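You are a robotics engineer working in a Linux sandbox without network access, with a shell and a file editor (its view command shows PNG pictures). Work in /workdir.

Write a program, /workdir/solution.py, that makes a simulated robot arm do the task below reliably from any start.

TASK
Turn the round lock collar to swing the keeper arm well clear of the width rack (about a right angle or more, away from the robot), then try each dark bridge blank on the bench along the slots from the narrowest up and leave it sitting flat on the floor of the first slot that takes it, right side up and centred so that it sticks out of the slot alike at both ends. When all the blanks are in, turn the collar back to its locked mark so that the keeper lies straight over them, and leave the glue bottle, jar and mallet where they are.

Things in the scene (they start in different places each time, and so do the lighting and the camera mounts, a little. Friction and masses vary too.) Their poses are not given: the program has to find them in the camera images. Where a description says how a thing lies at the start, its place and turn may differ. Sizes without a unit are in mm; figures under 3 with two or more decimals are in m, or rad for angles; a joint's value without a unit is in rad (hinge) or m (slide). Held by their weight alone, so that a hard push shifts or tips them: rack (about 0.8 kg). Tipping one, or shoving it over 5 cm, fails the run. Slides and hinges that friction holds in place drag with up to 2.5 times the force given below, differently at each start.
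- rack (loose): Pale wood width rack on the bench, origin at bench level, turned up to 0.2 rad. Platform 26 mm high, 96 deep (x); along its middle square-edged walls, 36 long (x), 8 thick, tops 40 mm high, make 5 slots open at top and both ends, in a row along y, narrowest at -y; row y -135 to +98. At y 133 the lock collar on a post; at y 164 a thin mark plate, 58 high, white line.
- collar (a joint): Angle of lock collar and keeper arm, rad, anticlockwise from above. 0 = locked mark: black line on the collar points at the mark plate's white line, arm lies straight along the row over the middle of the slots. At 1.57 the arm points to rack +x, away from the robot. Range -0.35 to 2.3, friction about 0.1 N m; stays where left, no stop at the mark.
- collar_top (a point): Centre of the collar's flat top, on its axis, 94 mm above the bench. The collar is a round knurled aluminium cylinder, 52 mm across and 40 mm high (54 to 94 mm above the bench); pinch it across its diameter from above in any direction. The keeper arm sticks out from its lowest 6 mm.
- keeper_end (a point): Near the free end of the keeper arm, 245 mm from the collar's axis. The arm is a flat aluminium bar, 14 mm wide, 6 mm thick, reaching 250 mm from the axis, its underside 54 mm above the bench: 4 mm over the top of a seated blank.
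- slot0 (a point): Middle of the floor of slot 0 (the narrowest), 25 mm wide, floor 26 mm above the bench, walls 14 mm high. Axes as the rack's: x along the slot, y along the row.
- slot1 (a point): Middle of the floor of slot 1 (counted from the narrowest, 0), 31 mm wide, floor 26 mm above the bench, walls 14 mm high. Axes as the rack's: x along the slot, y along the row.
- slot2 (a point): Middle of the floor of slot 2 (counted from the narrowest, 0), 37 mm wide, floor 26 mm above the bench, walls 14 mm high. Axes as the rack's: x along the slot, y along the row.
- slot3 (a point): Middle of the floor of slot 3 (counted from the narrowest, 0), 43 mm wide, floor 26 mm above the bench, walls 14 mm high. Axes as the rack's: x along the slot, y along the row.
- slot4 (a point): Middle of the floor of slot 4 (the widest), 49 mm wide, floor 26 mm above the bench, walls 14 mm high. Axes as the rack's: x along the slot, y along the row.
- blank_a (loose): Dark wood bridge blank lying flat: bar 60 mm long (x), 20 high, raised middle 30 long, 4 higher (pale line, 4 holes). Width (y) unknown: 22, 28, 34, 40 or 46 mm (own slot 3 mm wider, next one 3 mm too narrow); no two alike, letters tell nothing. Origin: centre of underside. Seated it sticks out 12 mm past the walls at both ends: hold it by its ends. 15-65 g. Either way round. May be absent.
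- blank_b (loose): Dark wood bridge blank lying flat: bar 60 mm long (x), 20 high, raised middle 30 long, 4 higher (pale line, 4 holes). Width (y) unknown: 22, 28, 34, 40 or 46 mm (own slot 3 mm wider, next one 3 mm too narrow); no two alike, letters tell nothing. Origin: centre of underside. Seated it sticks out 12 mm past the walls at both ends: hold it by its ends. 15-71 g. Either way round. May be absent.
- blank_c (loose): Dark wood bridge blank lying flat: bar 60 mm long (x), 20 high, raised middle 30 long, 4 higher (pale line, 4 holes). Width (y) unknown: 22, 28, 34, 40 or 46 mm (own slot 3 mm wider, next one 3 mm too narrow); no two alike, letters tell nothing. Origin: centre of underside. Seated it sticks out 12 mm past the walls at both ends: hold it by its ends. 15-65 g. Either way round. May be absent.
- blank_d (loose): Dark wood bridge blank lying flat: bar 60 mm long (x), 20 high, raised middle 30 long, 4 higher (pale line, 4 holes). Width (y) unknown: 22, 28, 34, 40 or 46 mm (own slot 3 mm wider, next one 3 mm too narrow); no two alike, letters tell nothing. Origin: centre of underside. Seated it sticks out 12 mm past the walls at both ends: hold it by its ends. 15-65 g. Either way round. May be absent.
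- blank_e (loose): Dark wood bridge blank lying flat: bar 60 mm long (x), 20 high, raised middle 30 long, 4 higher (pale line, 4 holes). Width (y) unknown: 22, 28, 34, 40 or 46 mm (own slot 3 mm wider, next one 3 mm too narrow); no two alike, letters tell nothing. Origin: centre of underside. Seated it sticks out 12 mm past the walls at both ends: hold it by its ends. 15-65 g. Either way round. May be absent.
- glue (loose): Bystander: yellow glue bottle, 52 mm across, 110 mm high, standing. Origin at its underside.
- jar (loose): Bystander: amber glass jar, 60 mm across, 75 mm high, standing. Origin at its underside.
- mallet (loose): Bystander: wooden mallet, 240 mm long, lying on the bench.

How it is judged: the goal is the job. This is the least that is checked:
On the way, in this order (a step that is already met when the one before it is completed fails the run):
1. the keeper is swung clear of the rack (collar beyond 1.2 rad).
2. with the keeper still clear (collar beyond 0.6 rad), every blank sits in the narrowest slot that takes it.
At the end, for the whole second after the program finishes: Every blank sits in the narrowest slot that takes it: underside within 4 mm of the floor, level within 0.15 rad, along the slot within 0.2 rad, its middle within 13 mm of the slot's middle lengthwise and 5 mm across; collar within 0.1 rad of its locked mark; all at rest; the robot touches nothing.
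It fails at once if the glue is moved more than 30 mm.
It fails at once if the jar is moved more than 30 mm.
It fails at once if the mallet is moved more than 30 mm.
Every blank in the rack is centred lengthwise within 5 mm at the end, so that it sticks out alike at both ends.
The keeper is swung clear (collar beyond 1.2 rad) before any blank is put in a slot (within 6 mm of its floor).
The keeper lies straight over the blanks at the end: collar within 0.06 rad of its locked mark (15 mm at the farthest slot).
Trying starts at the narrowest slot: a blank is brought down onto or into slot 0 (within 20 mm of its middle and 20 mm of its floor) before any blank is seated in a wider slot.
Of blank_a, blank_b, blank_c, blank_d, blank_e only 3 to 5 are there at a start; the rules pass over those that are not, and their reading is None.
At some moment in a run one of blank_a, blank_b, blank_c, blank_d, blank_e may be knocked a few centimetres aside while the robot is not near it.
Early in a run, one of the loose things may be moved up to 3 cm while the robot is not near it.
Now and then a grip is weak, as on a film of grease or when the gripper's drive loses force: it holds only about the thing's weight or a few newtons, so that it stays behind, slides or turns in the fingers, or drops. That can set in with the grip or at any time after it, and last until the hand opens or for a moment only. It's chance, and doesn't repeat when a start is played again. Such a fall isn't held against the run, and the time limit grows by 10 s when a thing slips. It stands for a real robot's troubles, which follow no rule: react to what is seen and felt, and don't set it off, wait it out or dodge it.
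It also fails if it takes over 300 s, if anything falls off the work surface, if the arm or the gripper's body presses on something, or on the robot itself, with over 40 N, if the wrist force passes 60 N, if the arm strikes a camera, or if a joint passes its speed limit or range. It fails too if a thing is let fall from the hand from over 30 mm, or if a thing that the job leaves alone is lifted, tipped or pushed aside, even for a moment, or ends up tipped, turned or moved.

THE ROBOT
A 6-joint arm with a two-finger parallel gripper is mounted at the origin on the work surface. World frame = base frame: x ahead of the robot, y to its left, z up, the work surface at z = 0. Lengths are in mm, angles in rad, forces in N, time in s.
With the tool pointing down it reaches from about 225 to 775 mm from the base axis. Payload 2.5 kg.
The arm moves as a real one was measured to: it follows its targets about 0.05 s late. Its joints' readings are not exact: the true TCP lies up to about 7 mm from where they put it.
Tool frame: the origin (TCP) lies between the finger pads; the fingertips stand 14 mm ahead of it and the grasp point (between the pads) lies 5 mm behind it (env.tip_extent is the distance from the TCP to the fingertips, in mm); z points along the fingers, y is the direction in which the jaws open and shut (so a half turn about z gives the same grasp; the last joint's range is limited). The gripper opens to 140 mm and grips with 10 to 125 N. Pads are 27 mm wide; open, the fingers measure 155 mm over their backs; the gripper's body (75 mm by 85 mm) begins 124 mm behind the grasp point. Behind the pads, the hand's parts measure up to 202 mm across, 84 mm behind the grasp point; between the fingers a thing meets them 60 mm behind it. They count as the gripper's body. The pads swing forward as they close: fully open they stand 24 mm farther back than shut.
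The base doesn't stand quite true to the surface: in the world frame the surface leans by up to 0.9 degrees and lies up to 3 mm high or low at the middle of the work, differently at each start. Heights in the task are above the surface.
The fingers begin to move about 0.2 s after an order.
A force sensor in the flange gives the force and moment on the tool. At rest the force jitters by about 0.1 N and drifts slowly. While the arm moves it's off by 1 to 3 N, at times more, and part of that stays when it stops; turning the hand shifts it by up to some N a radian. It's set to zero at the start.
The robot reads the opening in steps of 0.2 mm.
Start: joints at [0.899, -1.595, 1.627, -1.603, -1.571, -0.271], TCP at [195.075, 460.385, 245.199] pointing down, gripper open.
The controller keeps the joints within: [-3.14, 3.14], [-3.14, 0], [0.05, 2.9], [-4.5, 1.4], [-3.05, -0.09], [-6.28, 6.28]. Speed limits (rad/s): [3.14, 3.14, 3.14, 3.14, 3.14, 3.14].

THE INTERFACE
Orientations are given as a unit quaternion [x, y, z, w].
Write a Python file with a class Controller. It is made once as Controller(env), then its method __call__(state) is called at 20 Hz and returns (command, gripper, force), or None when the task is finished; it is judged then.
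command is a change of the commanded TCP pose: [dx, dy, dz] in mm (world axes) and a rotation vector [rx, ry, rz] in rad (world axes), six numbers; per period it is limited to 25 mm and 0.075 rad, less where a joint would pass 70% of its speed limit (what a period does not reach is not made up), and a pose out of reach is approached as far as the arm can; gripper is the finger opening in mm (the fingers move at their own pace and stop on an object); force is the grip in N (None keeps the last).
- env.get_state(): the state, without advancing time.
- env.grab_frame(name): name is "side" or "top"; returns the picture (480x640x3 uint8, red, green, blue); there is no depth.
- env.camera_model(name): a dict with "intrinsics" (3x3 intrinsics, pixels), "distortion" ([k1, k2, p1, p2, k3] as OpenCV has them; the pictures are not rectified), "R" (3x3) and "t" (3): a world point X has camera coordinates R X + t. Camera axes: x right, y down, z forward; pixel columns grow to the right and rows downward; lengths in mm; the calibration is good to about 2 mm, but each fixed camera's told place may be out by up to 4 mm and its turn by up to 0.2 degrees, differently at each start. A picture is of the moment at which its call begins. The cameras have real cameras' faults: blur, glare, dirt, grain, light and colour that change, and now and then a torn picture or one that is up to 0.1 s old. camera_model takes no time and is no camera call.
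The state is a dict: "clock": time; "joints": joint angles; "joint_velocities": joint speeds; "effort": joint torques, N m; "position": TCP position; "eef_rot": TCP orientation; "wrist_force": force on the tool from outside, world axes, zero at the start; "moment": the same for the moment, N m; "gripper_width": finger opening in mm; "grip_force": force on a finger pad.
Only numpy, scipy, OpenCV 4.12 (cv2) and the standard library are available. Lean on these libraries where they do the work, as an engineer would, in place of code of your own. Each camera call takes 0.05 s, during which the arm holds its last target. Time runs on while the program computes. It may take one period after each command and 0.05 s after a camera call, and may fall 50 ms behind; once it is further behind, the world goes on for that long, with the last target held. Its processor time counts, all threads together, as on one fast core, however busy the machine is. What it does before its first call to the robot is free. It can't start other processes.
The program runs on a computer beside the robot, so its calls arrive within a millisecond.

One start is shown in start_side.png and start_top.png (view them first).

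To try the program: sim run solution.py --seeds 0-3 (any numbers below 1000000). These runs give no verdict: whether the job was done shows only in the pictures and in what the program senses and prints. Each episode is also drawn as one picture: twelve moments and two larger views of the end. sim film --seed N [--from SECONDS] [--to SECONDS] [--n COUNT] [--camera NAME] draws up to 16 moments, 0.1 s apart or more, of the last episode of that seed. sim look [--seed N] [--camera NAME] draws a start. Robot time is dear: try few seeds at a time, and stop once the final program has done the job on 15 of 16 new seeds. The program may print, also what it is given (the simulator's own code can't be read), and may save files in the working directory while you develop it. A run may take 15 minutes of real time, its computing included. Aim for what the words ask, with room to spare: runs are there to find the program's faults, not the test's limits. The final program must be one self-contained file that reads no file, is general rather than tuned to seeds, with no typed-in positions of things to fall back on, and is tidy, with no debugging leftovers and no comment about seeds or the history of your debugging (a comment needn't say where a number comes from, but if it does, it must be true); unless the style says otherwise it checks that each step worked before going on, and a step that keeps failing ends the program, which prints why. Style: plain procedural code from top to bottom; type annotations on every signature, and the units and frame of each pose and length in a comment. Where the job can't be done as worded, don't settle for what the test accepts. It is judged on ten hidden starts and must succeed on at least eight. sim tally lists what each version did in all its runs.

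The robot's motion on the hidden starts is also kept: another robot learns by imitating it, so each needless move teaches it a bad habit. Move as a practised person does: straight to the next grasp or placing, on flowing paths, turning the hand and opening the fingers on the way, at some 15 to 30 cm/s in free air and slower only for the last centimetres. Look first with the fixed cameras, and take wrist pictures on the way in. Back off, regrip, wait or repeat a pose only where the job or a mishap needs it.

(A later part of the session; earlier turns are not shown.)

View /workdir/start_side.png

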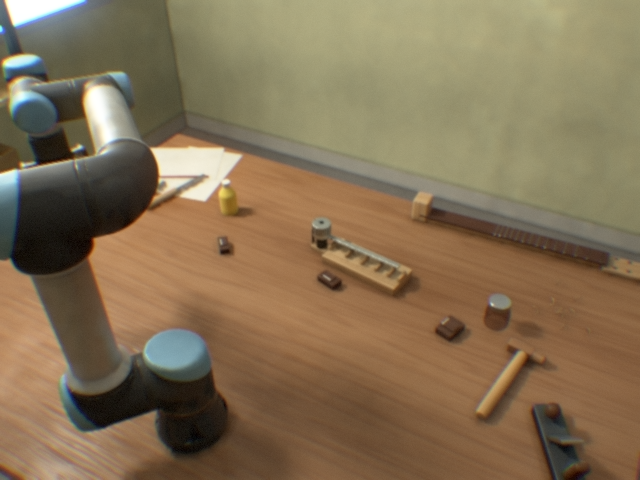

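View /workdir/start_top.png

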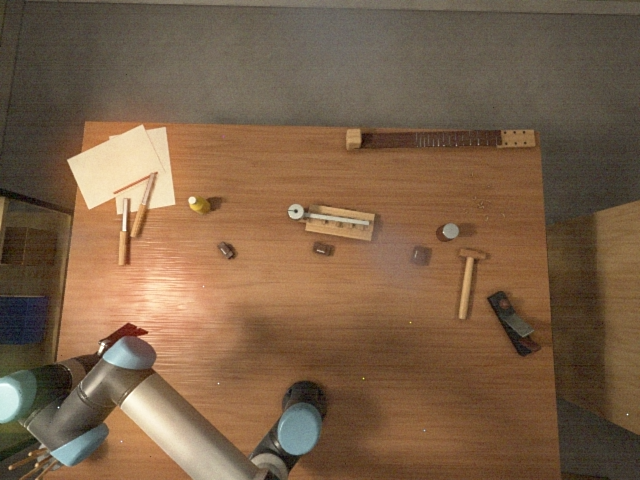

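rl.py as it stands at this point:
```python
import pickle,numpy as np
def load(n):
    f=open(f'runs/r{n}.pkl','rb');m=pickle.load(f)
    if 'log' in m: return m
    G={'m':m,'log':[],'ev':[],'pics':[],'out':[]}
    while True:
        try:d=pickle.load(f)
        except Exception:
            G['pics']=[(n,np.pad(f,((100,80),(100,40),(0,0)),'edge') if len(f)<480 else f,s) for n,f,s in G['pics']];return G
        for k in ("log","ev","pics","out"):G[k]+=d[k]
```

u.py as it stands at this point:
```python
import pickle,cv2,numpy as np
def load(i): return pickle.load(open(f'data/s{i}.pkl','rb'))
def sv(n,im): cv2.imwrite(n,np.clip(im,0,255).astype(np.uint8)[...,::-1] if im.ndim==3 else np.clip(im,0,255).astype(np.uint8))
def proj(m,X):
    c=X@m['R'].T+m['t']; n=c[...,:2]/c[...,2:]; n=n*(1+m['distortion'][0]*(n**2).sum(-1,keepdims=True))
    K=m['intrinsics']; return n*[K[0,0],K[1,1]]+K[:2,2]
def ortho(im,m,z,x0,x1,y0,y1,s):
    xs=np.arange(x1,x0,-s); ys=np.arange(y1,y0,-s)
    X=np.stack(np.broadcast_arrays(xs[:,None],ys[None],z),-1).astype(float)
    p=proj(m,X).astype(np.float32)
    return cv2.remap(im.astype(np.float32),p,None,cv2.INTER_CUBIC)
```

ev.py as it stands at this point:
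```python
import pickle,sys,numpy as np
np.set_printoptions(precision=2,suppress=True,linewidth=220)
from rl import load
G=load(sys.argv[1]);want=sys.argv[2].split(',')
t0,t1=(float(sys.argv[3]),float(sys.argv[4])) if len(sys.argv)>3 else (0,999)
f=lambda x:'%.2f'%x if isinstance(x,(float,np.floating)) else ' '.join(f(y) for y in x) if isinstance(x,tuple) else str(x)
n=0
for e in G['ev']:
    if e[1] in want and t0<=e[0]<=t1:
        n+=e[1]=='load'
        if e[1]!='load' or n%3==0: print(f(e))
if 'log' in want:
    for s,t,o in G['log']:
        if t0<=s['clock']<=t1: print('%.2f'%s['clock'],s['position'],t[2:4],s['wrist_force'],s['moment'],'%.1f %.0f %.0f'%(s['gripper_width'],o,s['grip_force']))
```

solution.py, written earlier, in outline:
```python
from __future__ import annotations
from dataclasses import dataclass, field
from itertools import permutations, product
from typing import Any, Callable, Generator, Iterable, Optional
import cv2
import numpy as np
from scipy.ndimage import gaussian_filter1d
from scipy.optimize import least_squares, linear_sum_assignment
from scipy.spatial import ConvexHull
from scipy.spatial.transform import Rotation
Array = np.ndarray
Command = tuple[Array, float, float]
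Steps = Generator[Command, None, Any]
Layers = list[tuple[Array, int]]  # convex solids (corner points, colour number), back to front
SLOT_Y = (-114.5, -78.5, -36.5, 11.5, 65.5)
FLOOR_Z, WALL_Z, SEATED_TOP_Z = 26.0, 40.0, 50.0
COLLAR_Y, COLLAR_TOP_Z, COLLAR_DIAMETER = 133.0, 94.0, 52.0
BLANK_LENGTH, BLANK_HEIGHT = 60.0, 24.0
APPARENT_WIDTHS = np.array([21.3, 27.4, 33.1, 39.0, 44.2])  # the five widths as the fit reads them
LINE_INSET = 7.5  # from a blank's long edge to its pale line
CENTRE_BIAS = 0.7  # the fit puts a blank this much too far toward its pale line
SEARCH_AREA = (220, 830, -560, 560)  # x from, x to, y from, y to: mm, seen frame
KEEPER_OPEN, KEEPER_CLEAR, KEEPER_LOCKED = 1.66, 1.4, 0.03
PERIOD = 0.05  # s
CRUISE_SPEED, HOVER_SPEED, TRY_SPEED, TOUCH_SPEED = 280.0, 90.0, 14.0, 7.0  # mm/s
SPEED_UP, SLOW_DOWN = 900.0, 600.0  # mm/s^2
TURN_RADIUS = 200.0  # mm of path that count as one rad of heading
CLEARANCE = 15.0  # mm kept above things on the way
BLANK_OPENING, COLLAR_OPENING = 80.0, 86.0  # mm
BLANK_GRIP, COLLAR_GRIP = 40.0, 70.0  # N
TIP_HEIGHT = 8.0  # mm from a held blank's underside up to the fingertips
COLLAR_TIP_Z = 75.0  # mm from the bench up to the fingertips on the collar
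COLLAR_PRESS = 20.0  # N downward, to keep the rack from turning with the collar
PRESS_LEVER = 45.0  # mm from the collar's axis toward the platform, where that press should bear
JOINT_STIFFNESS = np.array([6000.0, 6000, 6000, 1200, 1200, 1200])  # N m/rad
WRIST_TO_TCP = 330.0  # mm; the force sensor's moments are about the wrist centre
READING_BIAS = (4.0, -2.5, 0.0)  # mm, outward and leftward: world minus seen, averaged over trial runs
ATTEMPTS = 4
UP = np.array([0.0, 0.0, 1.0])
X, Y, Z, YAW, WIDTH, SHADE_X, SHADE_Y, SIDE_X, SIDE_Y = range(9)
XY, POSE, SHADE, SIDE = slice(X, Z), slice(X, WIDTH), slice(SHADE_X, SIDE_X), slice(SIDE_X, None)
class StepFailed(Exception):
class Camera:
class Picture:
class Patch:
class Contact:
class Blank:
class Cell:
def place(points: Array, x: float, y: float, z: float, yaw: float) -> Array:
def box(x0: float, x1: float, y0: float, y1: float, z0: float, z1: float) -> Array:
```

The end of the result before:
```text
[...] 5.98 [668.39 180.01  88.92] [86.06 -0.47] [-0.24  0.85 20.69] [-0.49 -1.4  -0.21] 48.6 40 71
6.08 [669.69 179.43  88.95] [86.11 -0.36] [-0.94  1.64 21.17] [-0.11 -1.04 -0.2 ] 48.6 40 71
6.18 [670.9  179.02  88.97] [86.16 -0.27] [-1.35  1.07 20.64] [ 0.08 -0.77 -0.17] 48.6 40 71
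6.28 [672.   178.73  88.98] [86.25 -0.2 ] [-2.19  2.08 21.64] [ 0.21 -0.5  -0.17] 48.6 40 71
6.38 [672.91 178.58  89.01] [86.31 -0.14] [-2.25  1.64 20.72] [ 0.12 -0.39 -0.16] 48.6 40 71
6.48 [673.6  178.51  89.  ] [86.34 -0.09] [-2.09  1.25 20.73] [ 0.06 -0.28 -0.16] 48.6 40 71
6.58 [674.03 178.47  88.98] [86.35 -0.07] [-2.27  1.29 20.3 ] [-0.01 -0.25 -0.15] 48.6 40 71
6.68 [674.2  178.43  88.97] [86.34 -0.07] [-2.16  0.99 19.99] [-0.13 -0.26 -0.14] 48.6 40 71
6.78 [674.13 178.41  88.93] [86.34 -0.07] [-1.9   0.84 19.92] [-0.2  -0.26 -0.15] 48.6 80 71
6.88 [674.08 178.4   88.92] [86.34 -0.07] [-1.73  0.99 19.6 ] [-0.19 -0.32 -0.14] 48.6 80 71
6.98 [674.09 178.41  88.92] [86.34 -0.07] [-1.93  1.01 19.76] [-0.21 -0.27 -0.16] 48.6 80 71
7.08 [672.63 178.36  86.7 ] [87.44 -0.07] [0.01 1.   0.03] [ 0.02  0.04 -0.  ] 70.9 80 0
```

```bash
cd /workdir && export OMP_NUM_THREADS=1 OPENBLAS_NUM_THREADS=1; cat > o9.py <<'E'
import glob,numpy as np,solution as S
from solution import *
from rl import load
from u import sv
np.set_printoptions(precision=2,suppress=True,linewidth=220)
o=[]
for f in sorted(glob.glob('runs/r*.pkl')):
    G=load(f[6:-4]);cam=S.make_camera('side',G['m']['side']);T=[p for p in G['pics'] if p[0]=='side']
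    def P(fr): return Picture(cam,np.median([f[1]*(100/f[1].mean()) for f in fr],0).astype(np.float32),unhidden(cam,fr[0][2]))
    ref=P(T[:3]);rack=[e for e in G['ev'] if e[1]=='refit'][0][3];s=''
    ts=[e[0] for e in G['ev'] if e[1]=='in' and e[2]=='follow_rack'][:2]+[e[0] for e in G['ev'] if e[1]=='turned'][:1]
    for t in sorted(ts):
        fr=[p for p in T if abs(p[2]['clock']-t)<1e-6]
        if not fr: continue
        xs, ys = np.arange(-100, 100, 2.0), np.arange(-185, 145, 2.0)
        points = place(np.stack(np.broadcast_arrays(xs[None], ys[:, None], FLOOR_Z), -1), *rack)
        (old, a), (new, b) = (sample(p, points) for p in (ref,P(fr[:1])))
        if f[6:-4] in('27','16') and t<4: o.append(np.hstack([old,new*b[...,None]]))
        old, new = fine_detail(old, 1), fine_detail(new, 1)
        shown = cv2.erode(a&b, np.ones((9, 9)));r=20
        sc = cv2.matchTemplate(new * shown, (old * shown)[r:-r,r:-r], cv2.TM_CCORR_NORMED)
        s+=' | t%.0f vis %.2f zero %.2f best %.2f at %s'%(t,shown[r:-r,r:-r].mean(),sc[r,r],sc.max(),(np.array(np.unravel_index(sc.argmax(),sc.shape))-r)*2)
    print(f[6:-4],s)
sv('pics/z.png',cv2.resize(np.hstack(o)*1.3,None,fx=3,fy=3))
E
python3 o9.py
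```

View /workdir/pics/z.png

```text
10  | t4 vis 1.00 zero 0.97 best 0.97 at [0 0] | t8 vis 1.00 zero 0.83 best 0.83 at [0 0] | t13 vis 0.86 zero 0.83 best 0.83 at [0 0]
11  | t4 vis 1.00 zero 0.96 best 0.96 at [0 0] | t8 vis 1.00 zero 0.70 best 0.70 at [0 0] | t13 vis 0.84 zero 0.72 best 0.72 at [0 0]
12  | t3 vis 1.00 zero 0.98 best 0.98 at [0 0] | t7 vis 1.00 zero 0.69 best 0.69 at [0 0] | t13 vis 0.84 zero 0.71 best 0.71 at [0 0]
13  | t4 vis 1.00 zero 0.97 best 0.97 at [0 0] | t8 vis 1.00 zero 0.72 best 0.72 at [0 0] | t14 vis 0.86 zero 0.71 best 0.71 at [0 0]
14  | t3 vis 1.00 zero 0.99 best 0.99 at [0 0] | t8 vis 1.00 zero 0.74 best 0.74 at [0 0] | t14 vis 0.91 zero 0.72 best 0.72 at [0 0]
15  | t3 vis 1.00 zero 0.99 best 0.99 at [0 0] | t8 vis 1.00 zero 0.67 best 0.67 at [0 0] | t14 vis 0.85 zero 0.67 best 0.67 at [0 0]
16  | t4 vis 1.00 zero 0.30 best 0.92 at [30 -2] | t10 vis 1.00 zero 0.25 best 0.85 at [28 -2] | t16 vis 0.89 zero 0.25 best 0.80 at [28 -2]
17  | t4 vis 1.00 zero 0.97 best 0.97 at [0 0] | t8 vis 1.00 zero 0.80 best 0.80 at [0 0] | t13 vis 0.88 zero 0.79 best 0.79 at [0 0]
18  | t4 vis 1.00 zero 0.95 best 0.95 at [0 0] | t8 vis 1.00 zero 0.65 best 0.65 at [0 0] | t22 vis 0.84 zero 0.57 best 0.57 at [0 0]
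19  | t3 vis 1.00 zero 0.97 best 0.97 at [0 0] | t7 vis 1.00 zero 0.86 best 0.86 at [0 0] | t13 vis 0.84 zero 0.89 best 0.89 at [0 0]
20  | t4 vis 1.00 zero 0.96 best 0.96 at [0 0] | t8 vis 1.00 zero 0.78 best 0.78 at [0 0] | t13 vis 0.88 zero 0.77 best 0.78 at [-2  0]
21  | t3 vis 1.00 zero 0.91 best 0.91 at [0 0] | t7 vis 1.00 zero 0.74 best 0.74 at [0 0] | t12 vis 0.81 zero 0.74 best 0.74 at [0 0]
22  | t4 vis 1.00 zero 0.88 best 0.88 at [0 0] | t8 vis 1.00 zero 0.54 best 0.54 at [0 0] | t15 vis 0.89 zero 0.49 best 0.50 at [0 2]
23  | t4 vis 1.00 zero 0.96 best 0.96 at [0 0] | t8 vis 1.00 zero 0.80 best 0.80 at [0 0] | t13 vis 0.87 zero 0.80 best 0.80 at [0 0]
24  | t3 vis 1.00 zero 0.93 best 0.93 at [0 0] | t7 vis 1.00 zero 0.58 best 0.58 at [0 0] | t13 vis 0.90 zero 0.55 best 0.55 at [0 0]
25  | t4 vis 1.00 zero 0.99 best 0.99 at [0 0] | t8 vis 1.00 zero 0.86 best 0.86 at [0 0] | t14 vis 0.89 zero 0.87 best 0.87 at [0 0]
26  | t4 vis 1.00 zero 0.94 best 0.94 at [0 0] | t8 vis 1.00 zero 0.85 best 0.85 at [0 0] | t15 vis 0.90 zero 0.80 best 0.80 at [0 0]
27  | t3 vis 1.00 zero 0.97 best 0.97 at [0 0] | t7 vis 1.00 zero -0.08 best 0.58 at [-16  16]
5  | t4 vis 1.00 zero 0.98 best 0.98 at [0 0] | t8 vis 1.00 zero 0.81 best 0.81 at [0 0] | t14 vis 0.88 zero 0.81 best 0.81 at [0 0]
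7  | t4 vis 1.00 zero 0.98 best 0.98 at [0 0] | t8 vis 1.00 zero 0.86 best 0.86 at [0 0] | t14 vis 0.87 zero 0.83 best 0.83 at [0 0]
```

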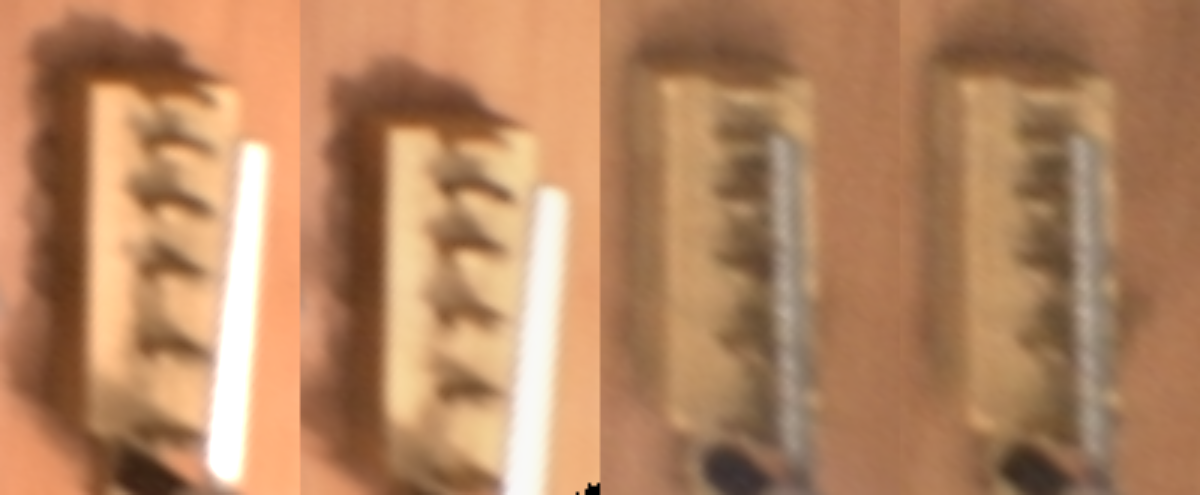

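```bash
cd /workdir && export OMP_NUM_THREADS=1 OPENBLAS_NUM_THREADS=1; python3 ev.py 27 log 3.6 4.7; python3 ev.py 27 load 4 7; echo; python3 ev.py 26 log 3.9 7.4 | awk 'NR%2'; python3 ev.py 26 load 4 7.5; python3 - <<'E'
import glob,numpy as np
from solution import *
from rl import load
np.set_printoptions(precision=1,suppress=True,linewidth=200)
for f in sorted(glob.glob('runs/r*.pkl')):
    G=load(f[6:-4]);s=''
    for a,b,c in list(zip([e for e in G['ev'] if e[1]=='in' and e[2]=='pinch_collar'],[e for e in G['ev'] if e[1]=='pinch'],[e for e in G['ev'] if e[1]=='turned']))[:2]:
        p0=[l[1] for l in G['log'] if l[0]['clock']<=a[0]][-1];w=[l[0]['gripper_width'] for l in G['log'] if l[0]['clock']<=b[0]+.3][-1]
        s+='  step %s turn %s w %.1f'%((b[3]-p0)[:2],(c[2]-b[3])[:2],w)
    print(f[6:-4],s)
E
```

```text
3.63 [664.75 204.93  89.21] [88.72 -1.75] [-3.42 -1.68 -0.33] [-0.07  0.1  -0.02] 86.0 84 0
3.68 [664.76 204.93  88.53] [88.72 -1.75] [-3.46 -1.75 -0.13] [-0.07  0.11 -0.02] 86.0 82 0
3.73 [664.82 204.94  88.52] [88.72 -1.75] [-3.37 -1.88  0.51] [-0.08  0.1  -0.02] 86.0 80 0
3.78 [664.89 204.95  88.63] [88.72 -1.75] [-3.37 -1.58  0.63] [-0.07  0.1  -0.02] 86.0 78 0
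3.83 [664.9  204.95  88.68] [88.72 -1.75] [-3.21 -1.61  0.44] [-0.07  0.11 -0.03] 86.0 76 0
3.88 [664.91 204.95  88.72] [88.72 -1.75] [-3.19 -1.51  0.36] [-0.07  0.1  -0.01] 84.0 74 0
3.93 [664.91 204.96  88.72] [88.72 -1.75] [-3.38 -1.56  0.4 ] [-0.07  0.1  -0.03] 82.0 72 0
3.98 [664.92 204.95  88.73] [88.72 -1.75] [-3.47 -1.66  0.45] [-0.06  0.1  -0.02] 80.0 70 0
4.03 [664.92 204.84  88.74] [88.72 -1.75] [-4.06 -3.31  1.39] [-0.56  0.31 -0.05] 78.0 70 1
4.08 [664.64 203.12  88.83] [88.72 -1.75] [-3.31  1.54  0.56] [ 0.35  0.02 -0.02] 76.0 70 0
4.13 [663.62 198.2   88.71] [88.72 -1.75] [-3.51 -0.88  0.03] [ 0.03  0.09 -0.03] 74.0 40 0
4.18 [662.76 193.    88.66] [88.72 -1.75] [-3.47 -4.54  0.07] [-0.51  0.15 -0.01] 72.0 40 0
4.23 [662.66 191.8   88.75] [88.72 -1.75] [-3.36 -1.98  0.23] [-0.14  0.11 -0.01] 70.1 40 0
4.28 [662.65 191.88  88.78] [88.72 -1.75] [-3.71 -1.66  0.22] [-0.07  0.11 -0.03] 70.1 40 0
4.33 [662.64 192.02  88.76] [88.72 -1.75] [-3.6  -1.58  0.11] [-0.07  0.1  -0.01] 70.1 40 0
4.38 [662.64 192.09  88.76] [88.72 -1.75] [-3.47 -1.15  0.11] [-0.06  0.1  -0.02] 60.1 40 0
4.43 [662.71 192.01  88.9 ] [88.66 -1.75] [-10.43  -3.41  18.62] [-0.44  2.43 -0.02] 49.1 40 62
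4.48 [662.75 192.11  89.27] [88.23 -1.75] [-3.85 -2.08  5.97] [-0.12  0.3  -0.13] 48.6 40 70
4.53 [662.73 192.07  89.22] [87.84 -1.75] [-3.7  -1.39  7.57] [-0.11  0.15 -0.13] 48.6 40 70
4.58 [662.74 192.06  89.12] [87.61 -1.75] [-5.68 -1.   12.61] [-0.28  0.91 -0.13] 48.6 40 71
4.63 [662.74 192.07  89.09] [87.44 -1.74] [-6.51 -1.42 14.84] [-0.46  1.19 -0.13] 48.6 40 71
4.68 [662.72 192.06  89.06] [87.29 -1.74] [-6.01 -1.42 15.59] [-0.6   1.07 -0.2 ] 48.6 40 71
4.53 load [ 4.32  0.89  5.24 -0.3   1.26 -0.  ] [662.24 192.04  88.23  -1.75   0.    -0.  ] -0.13
4.68 load [-1.79 -0.13 14.05 -0.42  0.37  0.  ] [661.96 192.1   87.44  -1.74   0.    -0.  ] -0.20
4.83 load [-1.51 -1.19 17.04 -0.77  0.29 -0.  ] [661.63 192.04  87.04  -1.7    0.     0.  ] -0.22
4.98 load [-0.88 -3.64 18.71 -0.98  0.38 -0.01] [661.32 191.65  86.86  -1.62   0.     0.  ] -0.26
5.13 load [-2.55 -6.82 18.74 -0.94 -0.55 -0.01] [661.09 190.74  86.73  -1.5    0.     0.  ] -0.29
5.28 load [ 1.23 -7.82 18.48 -1.23 -0.09 -0.02] [661.01 189.2   86.61  -1.35   0.     0.  ] -0.30
5.43 load [ 1.19 -8.02 18.06 -1.15 -0.81 -0.02] [661.41 187.17  86.45  -1.18   0.    -0.  ] -0.30
5.58 load [ 3.11 -6.07 17.62 -1.15 -0.95 -0.03] [662.21 184.83  86.24  -1.     0.    -0.  ] -0.28
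5.73 load [ 4.49 -3.02 19.07 -1.2  -0.51 -0.02] [663.77 182.56  86.05  -0.82  -0.    -0.  ] -0.26
5.88 load [ 2.08 -1.68 20.14 -0.66 -1.03 -0.01] [665.63 180.65  86.02  -0.63  -0.    -0.01] -0.22
6.03 load [ 1.26  0.45 20.72 -0.53 -0.97 -0.01] [667.72 179.35  86.06  -0.47  -0.    -0.01] -0.19
6.18 load [ 0.12  1.15 21.13 -0.27 -0.86  0.  ] [669.67 178.62  86.15  -0.32   0.    -0.01] -0.17
6.33 load [-2.12  0.93 20.68 -0.11 -1.32  0.  ] [671.24 178.34  86.25  -0.2    0.    -0.01] -0.16
6.48 load [-1.68  0.68 20.51 -0.14 -0.96  0.  ] [672.28 178.31  86.32  -0.11   0.    -0.02] -0.16
6.63 load [-2.47 -0.33 19.89  0.08 -1.21 -0.  ] [672.67 178.35  86.35  -0.07   0.01  -0.02] -0.15

3.91 [672.77  56.9  101.89] [92.84 -1.73] [-0.55 -0.09 -0.27] [-0.01  0.01  0.01] 86.0 86 0
4.01 [672.59  56.94  92.34] [88.27 -1.73] [ 0.26 -0.04 -0.81] [-0.02 -0.   -0.01] 86.0 86 0
4.11 [672.63  56.93  87.98] [87.49 -1.73] [-0.3  -0.22 -0.72] [-0.02 -0.01  0.  ] 86.0 84 0
4.21 [672.69  56.92  87.28] [87.49 -1.73] [-0.08 -0.37  0.01] [-0.02 -0.01  0.01] 86.0 80 0
4.31 [672.78  56.93  87.45] [87.49 -1.73] [ 0.02 -0.09  0.11] [-0.02 -0.01  0.01] 86.0 76 0
4.41 [672.79  56.92  87.48] [87.49 -1.73] [-0.08  0.04  0.2 ] [-0.02 -0.01  0.01] 82.0 72 0
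4.51 [672.78  56.93  87.47] [87.49 -1.73] [ 0.12 -0.15 -0.04] [-0.02 -0.01  0.  ] 78.0 68 0
4.61 [672.79  56.92  87.47] [87.49 -1.73] [ 0.05 -0.07  0.11] [-0.02 -0.02  0.01] 74.0 64 0
4.71 [672.79  56.92  87.48] [87.49 -1.73] [-0.05 -0.34  0.23] [-0.01  0.    0.  ] 70.1 60 0
4.81 [672.78  56.92  87.47] [87.49 -1.73] [-0.19 -0.23  0.1 ] [-0.02 -0.01  0.  ] 66.1 56 0
4.91 [672.79  56.93  87.48] [87.49 -1.73] [-0.12 -0.07  0.03] [-0.01 -0.01  0.01] 62.1 52 0
5.01 [672.79  56.92  87.48] [87.49 -1.73] [-0.04 -0.07  0.02] [-0.02 -0.    0.  ] 58.1 48 0
5.11 [672.79  56.92  87.48] [87.49 -1.73] [-0.11  0.36  0.3 ] [ 0.1  -0.03  0.  ] 54.1 44 0
5.21 [672.91  57.6   87.8 ] [87.49 -1.73] [-0.76  4.04  3.27] [1.41 0.2  0.01] 50.8 44 20
5.31 [672.94  57.68  88.16] [87.11 -1.73] [-3.35  4.03  7.29] [1.39 0.97 0.01] 48.4 40 65
5.41 [672.91  57.74  88.07] [86.63 -1.73] [-4.13  2.89 13.61] [0.82 1.34 0.02] 48.2 40 69
5.51 [672.84  57.78  88.02] [86.31 -1.73] [-2.74  1.72 14.97] [0.26 0.86 0.04] 48.2 40 69
5.61 [672.8   57.77  87.98] [86.07 -1.7 ] [-2.03  1.11 16.42] [-0.12  0.61 -0.19] 48.2 40 69
5.71 [672.76  57.71  87.95] [85.9  -1.66] [-1.99 -0.   17.65] [-0.56  0.51 -0.19] 48.2 40 69
5.81 [672.72  57.55  87.93] [85.75 -1.6 ] [-1.15 -1.07 18.21] [-1.01  0.36 -0.2 ] 48.2 40 69
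5.91 [672.68  57.29  87.91] [85.66 -1.52] [-0.46 -1.49 18.96] [-1.41  0.19 -0.21] 48.2 40 69
6.01 [672.68  56.96  87.9 ] [85.56 -1.43] [-0.46 -3.09 19.24] [-1.76  0.03 -0.21] 48.2 40 69
6.11 [672.7   56.53  87.89] [85.44 -1.33] [ 0.41 -3.8  18.41] [-1.96 -0.31 -0.21] 48.2 40 70
6.21 [672.76  56.05  87.86] [85.35 -1.22] [ 1.31 -2.94 19.48] [-1.94 -0.65 -0.24] 48.2 40 70
6.31 [672.92  55.52  87.84] [85.28 -1.1 ] [ 2.19 -3.15 19.46] [-1.85 -0.89 -0.22] 48.2 40 70
6.41 [673.15  54.97  87.83] [85.24 -0.98] [ 2.19 -2.81 20.23] [-1.59 -0.89 -0.24] 48.2 40 70
6.51 [673.48  54.39  87.83] [85.22 -0.85] [ 1.61 -0.94 20.54] [-1.22 -0.79 -0.24] 48.2 40 70
6.61 [673.88  53.88  87.81] [85.18 -0.73] [ 1.36 -0.72 20.02] [-0.84 -0.78 -0.24] 48.2 40 70
6.71 [674.32  53.4   87.81] [85.17 -0.6 ] [ 1.26  0.59 20.54] [-0.36 -0.7  -0.23] 48.2 40 70
6.81 [674.81  52.99  87.79] [85.19 -0.48] [ 1.71  1.5  21.08] [ 0.05 -0.52 -0.22] 48.2 40 70
6.91 [675.34  52.67  87.78] [85.24 -0.37] [-0.15  2.07 21.36] [ 0.26 -0.03 -0.21] 48.2 40 70
7.01 [675.85  52.44  87.78] [85.34 -0.26] [-0.45  1.6  21.45] [ 0.34  0.26 -0.21] 48.2 40 70
7.11 [676.35  52.27  87.77] [85.42 -0.16] [-0.3   2.31 21.2 ] [ 0.44  0.39 -0.21] 48.2 40 70
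7.21 [676.84  52.17  87.78] [85.47 -0.08] [-1.6   2.76 20.47] [ 0.41  0.59 -0.21] 48.2 40 70
7.31 [677.2   52.15  87.77] [85.48 -0.01] [-0.38  1.26 19.75] [ 0.22  0.43 -0.2 ] 48.2 40 70
5.41 load [-2.76  3.5  10.79 -0.07  0.25  0.  ] [672.45  57.4   86.82  -1.73   0.     0.  ] 0.02
5.56 load [-1.78  1.98 14.47 -0.49  0.09  0.  ] [671.95  57.76  86.31  -1.73   0.     0.  ] -0.09
5.71 load [-0.66  0.87 16.76 -0.73  0.22  0.  ] [671.67  57.95  85.98  -1.69   0.     0.  ] -0.19
5.86 load [-0.99 -1.04 17.88 -0.76 -0.12 -0.  ] [671.44  57.91  85.75  -1.6    0.01   0.  ] -0.20
6.01 load [-1.43 -2.83 18.26 -0.72 -0.54 -0.01] [671.29  57.66  85.6   -1.48   0.01   0.  ] -0.21
6.16 load [ 0.25 -3.53 18.44 -0.79 -0.46 -0.01] [671.15  57.04  85.44  -1.33   0.01   0.  ] -0.24
6.31 load [ 2.08 -3.63 18.79 -0.7  -0.26 -0.02] [671.25  56.26  85.32  -1.16   0.01  -0.  ] -0.22
6.46 load [ 1.29 -3.26 19.39 -0.41 -0.53 -0.02] [671.71  55.18  85.24  -0.98   0.01  -0.  ] -0.24
6.61 load [ 1.51 -1.97 19.69 -0.26 -0.46 -0.01] [672.3   54.18  85.21  -0.79   0.01  -0.  ] -0.24
6.76 load [ 2.71 -0.2  20.83 -0.16  0.17 -0.01] [673.05  53.23  85.17  -0.6    0.01  -0.  ] -0.24
6.91 load [ 0.48  0.57 21.36  0.08 -0.09  0.  ] [674.05  52.61  85.2   -0.42   0.01  -0.  ] -0.21
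7.06 load [-0.33  1.08 21.55  0.07  0.16  0.01] [674.95  52.24  85.34  -0.26   0.02  -0.  ] -0.19
7.21 load [-3.71  1.04 20.02  0.14 -0.93  0.01] [675.75  52.11  85.46  -0.12   0.02  -0.  ] -0.21
7.36 load [ 0.54  0.85 20.19  0.03  0.55  0.01] [676.21  52.16  85.48  -0.01   0.02  -0.  ] -0.20
10   step [-0.  -0.1] turn [ 1.7 -4.9] w 48.6  step [-0.1  0. ] turn [-1.9  1. ] w 48.2
11   step [0.4 1. ] turn [  5.6 -12.3] w 48.2  step [-0.1  0. ] turn [-2.1  1.1] w 48.2
12   step [-0.3 -1. ] turn [ 1.5 -4.2] w 48.6  step [-0.1  0. ] turn [-1.1 -0.8] w 48.2
13   step [-1.  -2.9] turn [ 1.3 -3.6] w 48.4  step [-0.1  0. ] turn [-1.4  0.2] w 48.2
14   step [-0.3 -4. ] turn [ 7.1 -7.7] w 48.4  step [-0.1 -0. ] turn [-1.5 -0.4] w 48.2
15   step [-0.6 -2. ] turn [ 2.9 -8.4] w 48.4  step [ 0.1 -0. ] turn [-1.6 -0.1] w 48.2
16   step [0.1 1.1] turn [ 3.5 -5. ] w 48.6  step [ 0.1 -0. ] turn [-2.2  1.2] w 48.0
17   step [-0.4 -4. ] turn [ 3.  -5.1] w 48.6  step [-0.1  0. ] turn [-0.7 -0.7] w 48.2
18   step [-0.9 -1.9] turn [-1.1  0.1] w 48.8  step [-0.1  0. ] turn [-1.2 -1.1] w 48.2
19   step [-0.5 -6. ] turn [ 0.9 -3.5] w 48.4  step [ 0.1 -0. ] turn [-1.7  0.3] w 48.2
20   step [0.4 2. ] turn [ 1.4 -2.6] w 48.6  step [-0.1 -0. ] turn [-2.4  0.7] w 48.2
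21   step [-0.8 -4. ] turn [-3.2  2.3] w 48.4  step [-0.1  0. ] turn [-1.2 -0.2] w 48.2
22   step [0.2 1. ] turn [ 4.1 -6.1] w 48.4  step [0.1 0. ] turn [-1.6  0.6] w 48.2
23   step [0.  3.1] turn [-2.2  1.5] w 48.6  step [-0.1  0. ] turn [-2.1  0.4] w 48.2
24   step [-1.2 -5.9] turn [ 3.  -5.8] w 48.8  step [-0.1 -0. ] turn [-2.   0.1] w 48.2
25   step [0.  0.1] turn [ 2.7 -3.9] w 48.4  step [0. 0.] turn [-1.3  0.5] w 48.2
26   step [0.  0.1] turn [ 3.9 -4.7] w 48.2  step [0.1 0. ] turn [-2.   0.9] w 48.2
27   step [ -2.3 -12.8] turn [  9.9 -13.8] w 48.6
5   step [-0.3 -1. ] turn [ 2.7 -6.4] w 48.6  step [-0.1  0. ] turn [-1.6 -0.3] w 48.2
7   step [-0.  -0.1] turn [ 3.2 -6.7] w 48.8  step [-0.1  0. ] turn [-2.1  0.5] w 48.4
```

```bash
cd /workdir && export OMP_NUM_THREADS=1 OPENBLAS_NUM_THREADS=1; cat > o10.py <<'E'
import sys,numpy as np,solution as S
from solution import *
from rl import load
from u import sv
np.set_printoptions(precision=2,suppress=True,linewidth=220)
G=load(sys.argv[1]);t=float(sys.argv[2])
c=Cell(None);c.cameras={n:make_camera(n,G['m'][n]) for n in('top','side')}
def PP(n,t):
    T=[p for p in G['pics'] if p[0]==n and abs(p[2]['clock']-t)<.02]
    return [Picture(c.cameras[n],np.median([f[1]*(100/f[1].mean()) for f in T[i:i+3]],0).astype(np.float32),unhidden(c.cameras[n],T[i][2])) for i in range(0,len(T)-2,3)]
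top,side=PP('top',0)[0],PP('side',0)[0];find_rack(c,top);L=bench_lines(c,top);find_shade_and_shift(c,top,side,L[:3]);b=find_bench_blanks(c,top,side,L);c.side_shift=np.median([x.look[SIDE] for x in b],0)
ib=S.is_blank
def f(p,l):
    _,_,_,tp,ln,g=colours_of(p,l)[:6];r=ib(p,l);print('   ',r,l[:5],'mis %.2f dark %.2f line %.1f vs %.1f'%(misfit(p,l),tp[0]/g[0],ln[2]-tp[2],g[0]-tp[0]));return r
S.is_blank=f;o=[]
for top,side in zip(PP('top',t),PP('side',t)):
    L=bench_lines(c,top);print(np.array(L).round(1).tolist());find_bench_blanks(c,top,side,L);o.append(top.image[100:300,150:500])
sv('pics/z.png',cv2.resize(np.vstack([o[0],o[-1]])*1.2,None,fx=3,fy=3))
E
python3 o10.py 18 13.03
```

View /workdir/pics/z.png

```text
[[452.5, -50.0, 2.0], [527.5, -217.0, 1.2], [490.0, 192.5, 1.2], [559.5, -127.5, 0.1], [400.0, 255.5, 1.7]]
    True [456.33 -52.82   0.     2.07  18.64] mis 0.16 dark 0.65 line 104.1 vs 52.6
    True [ 538.51 -219.52    0.      1.21   38.23] mis 0.13 dark 0.68 line 116.2 vs 42.2
    True [505.63 192.54   0.     1.2   43.95] mis 0.12 dark 0.68 line 107.2 vs 50.7
    False [ 561.89 -141.36    0.      0.1    44.45] mis 0.59 dark 0.73 line 125.1 vs 34.2
    True [393.28 249.71   0.     4.84  30.4 ] mis 0.09 dark 0.65 line 106.5 vs 55.8
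[[452.5, -50.0, 2.0], [527.5, -215.5, 1.2], [490.0, 192.5, 1.2], [565.5, -127.5, 0.1], [400.0, 255.0, 1.7]]
    True [456.32 -52.86   0.     2.07  18.58] mis 0.16 dark 0.65 line 104.1 vs 52.4
    True [ 538.56 -219.48    0.      1.2    38.28] mis 0.13 dark 0.68 line 116.1 vs 42.2
    True [505.6  192.5    0.     1.2   43.89] mis 0.12 dark 0.68 line 106.6 vs 50.7
    True [ 564.37 -133.52    0.      0.09   29.42] mis 0.35 dark 0.73 line 127.4 vs 34.6
    True [393.29 249.72   0.     4.84  30.38] mis 0.09 dark 0.65 line 106.7 vs 55.8
[[452.5, -50.0, 2.0], [527.5, -215.5, 1.2], [490.0, 192.5, 1.2], [562.0, -127.5, 0.1], [400.0, 255.5, 1.7]]
    True [456.34 -52.85   0.     2.07  18.65] mis 0.16 dark 0.65 line 104.1 vs 52.5
    True [ 538.5  -219.52    0.      1.2    38.2 ] mis 0.13 dark 0.68 line 115.9 vs 42.2
    True [505.6  192.46   0.     1.2   43.9 ] mis 0.12 dark 0.68 line 106.4 vs 50.7
    False [ 563.7  -138.01    0.      0.12   38.25] mis 0.53 dark 0.72 line 129.0 vs 35.6
    True [393.3  249.71   0.     4.84  30.36] mis 0.09 dark 0.65 line 106.7 vs 55.8
[[452.5, -50.0, 2.0], [527.5, -215.5, 1.2], [490.0, 192.5, 1.2], [565.5, -127.5, 0.1], [400.0, 255.5, 1.7]]
    True [456.3  -52.86   0.     2.07  18.56] mis 0.16 dark 0.64 line 103.8 vs 52.6
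    True [ 538.53 -219.52    0.      1.2    38.26] mis 0.13 dark 0.69 line 116.1 vs 42.1
    True [505.59 192.46   0.     1.2   43.89] mis 0.12 dark 0.68 line 107.3 vs 50.6
    True [ 564.39 -133.58    0.      0.09   29.52] mis 0.35 dark 0.73 line 128.1 vs 34.8
    True [393.28 249.73   0.     4.84  30.4 ] mis 0.09 dark 0.65 line 106.4 vs 55.7
```

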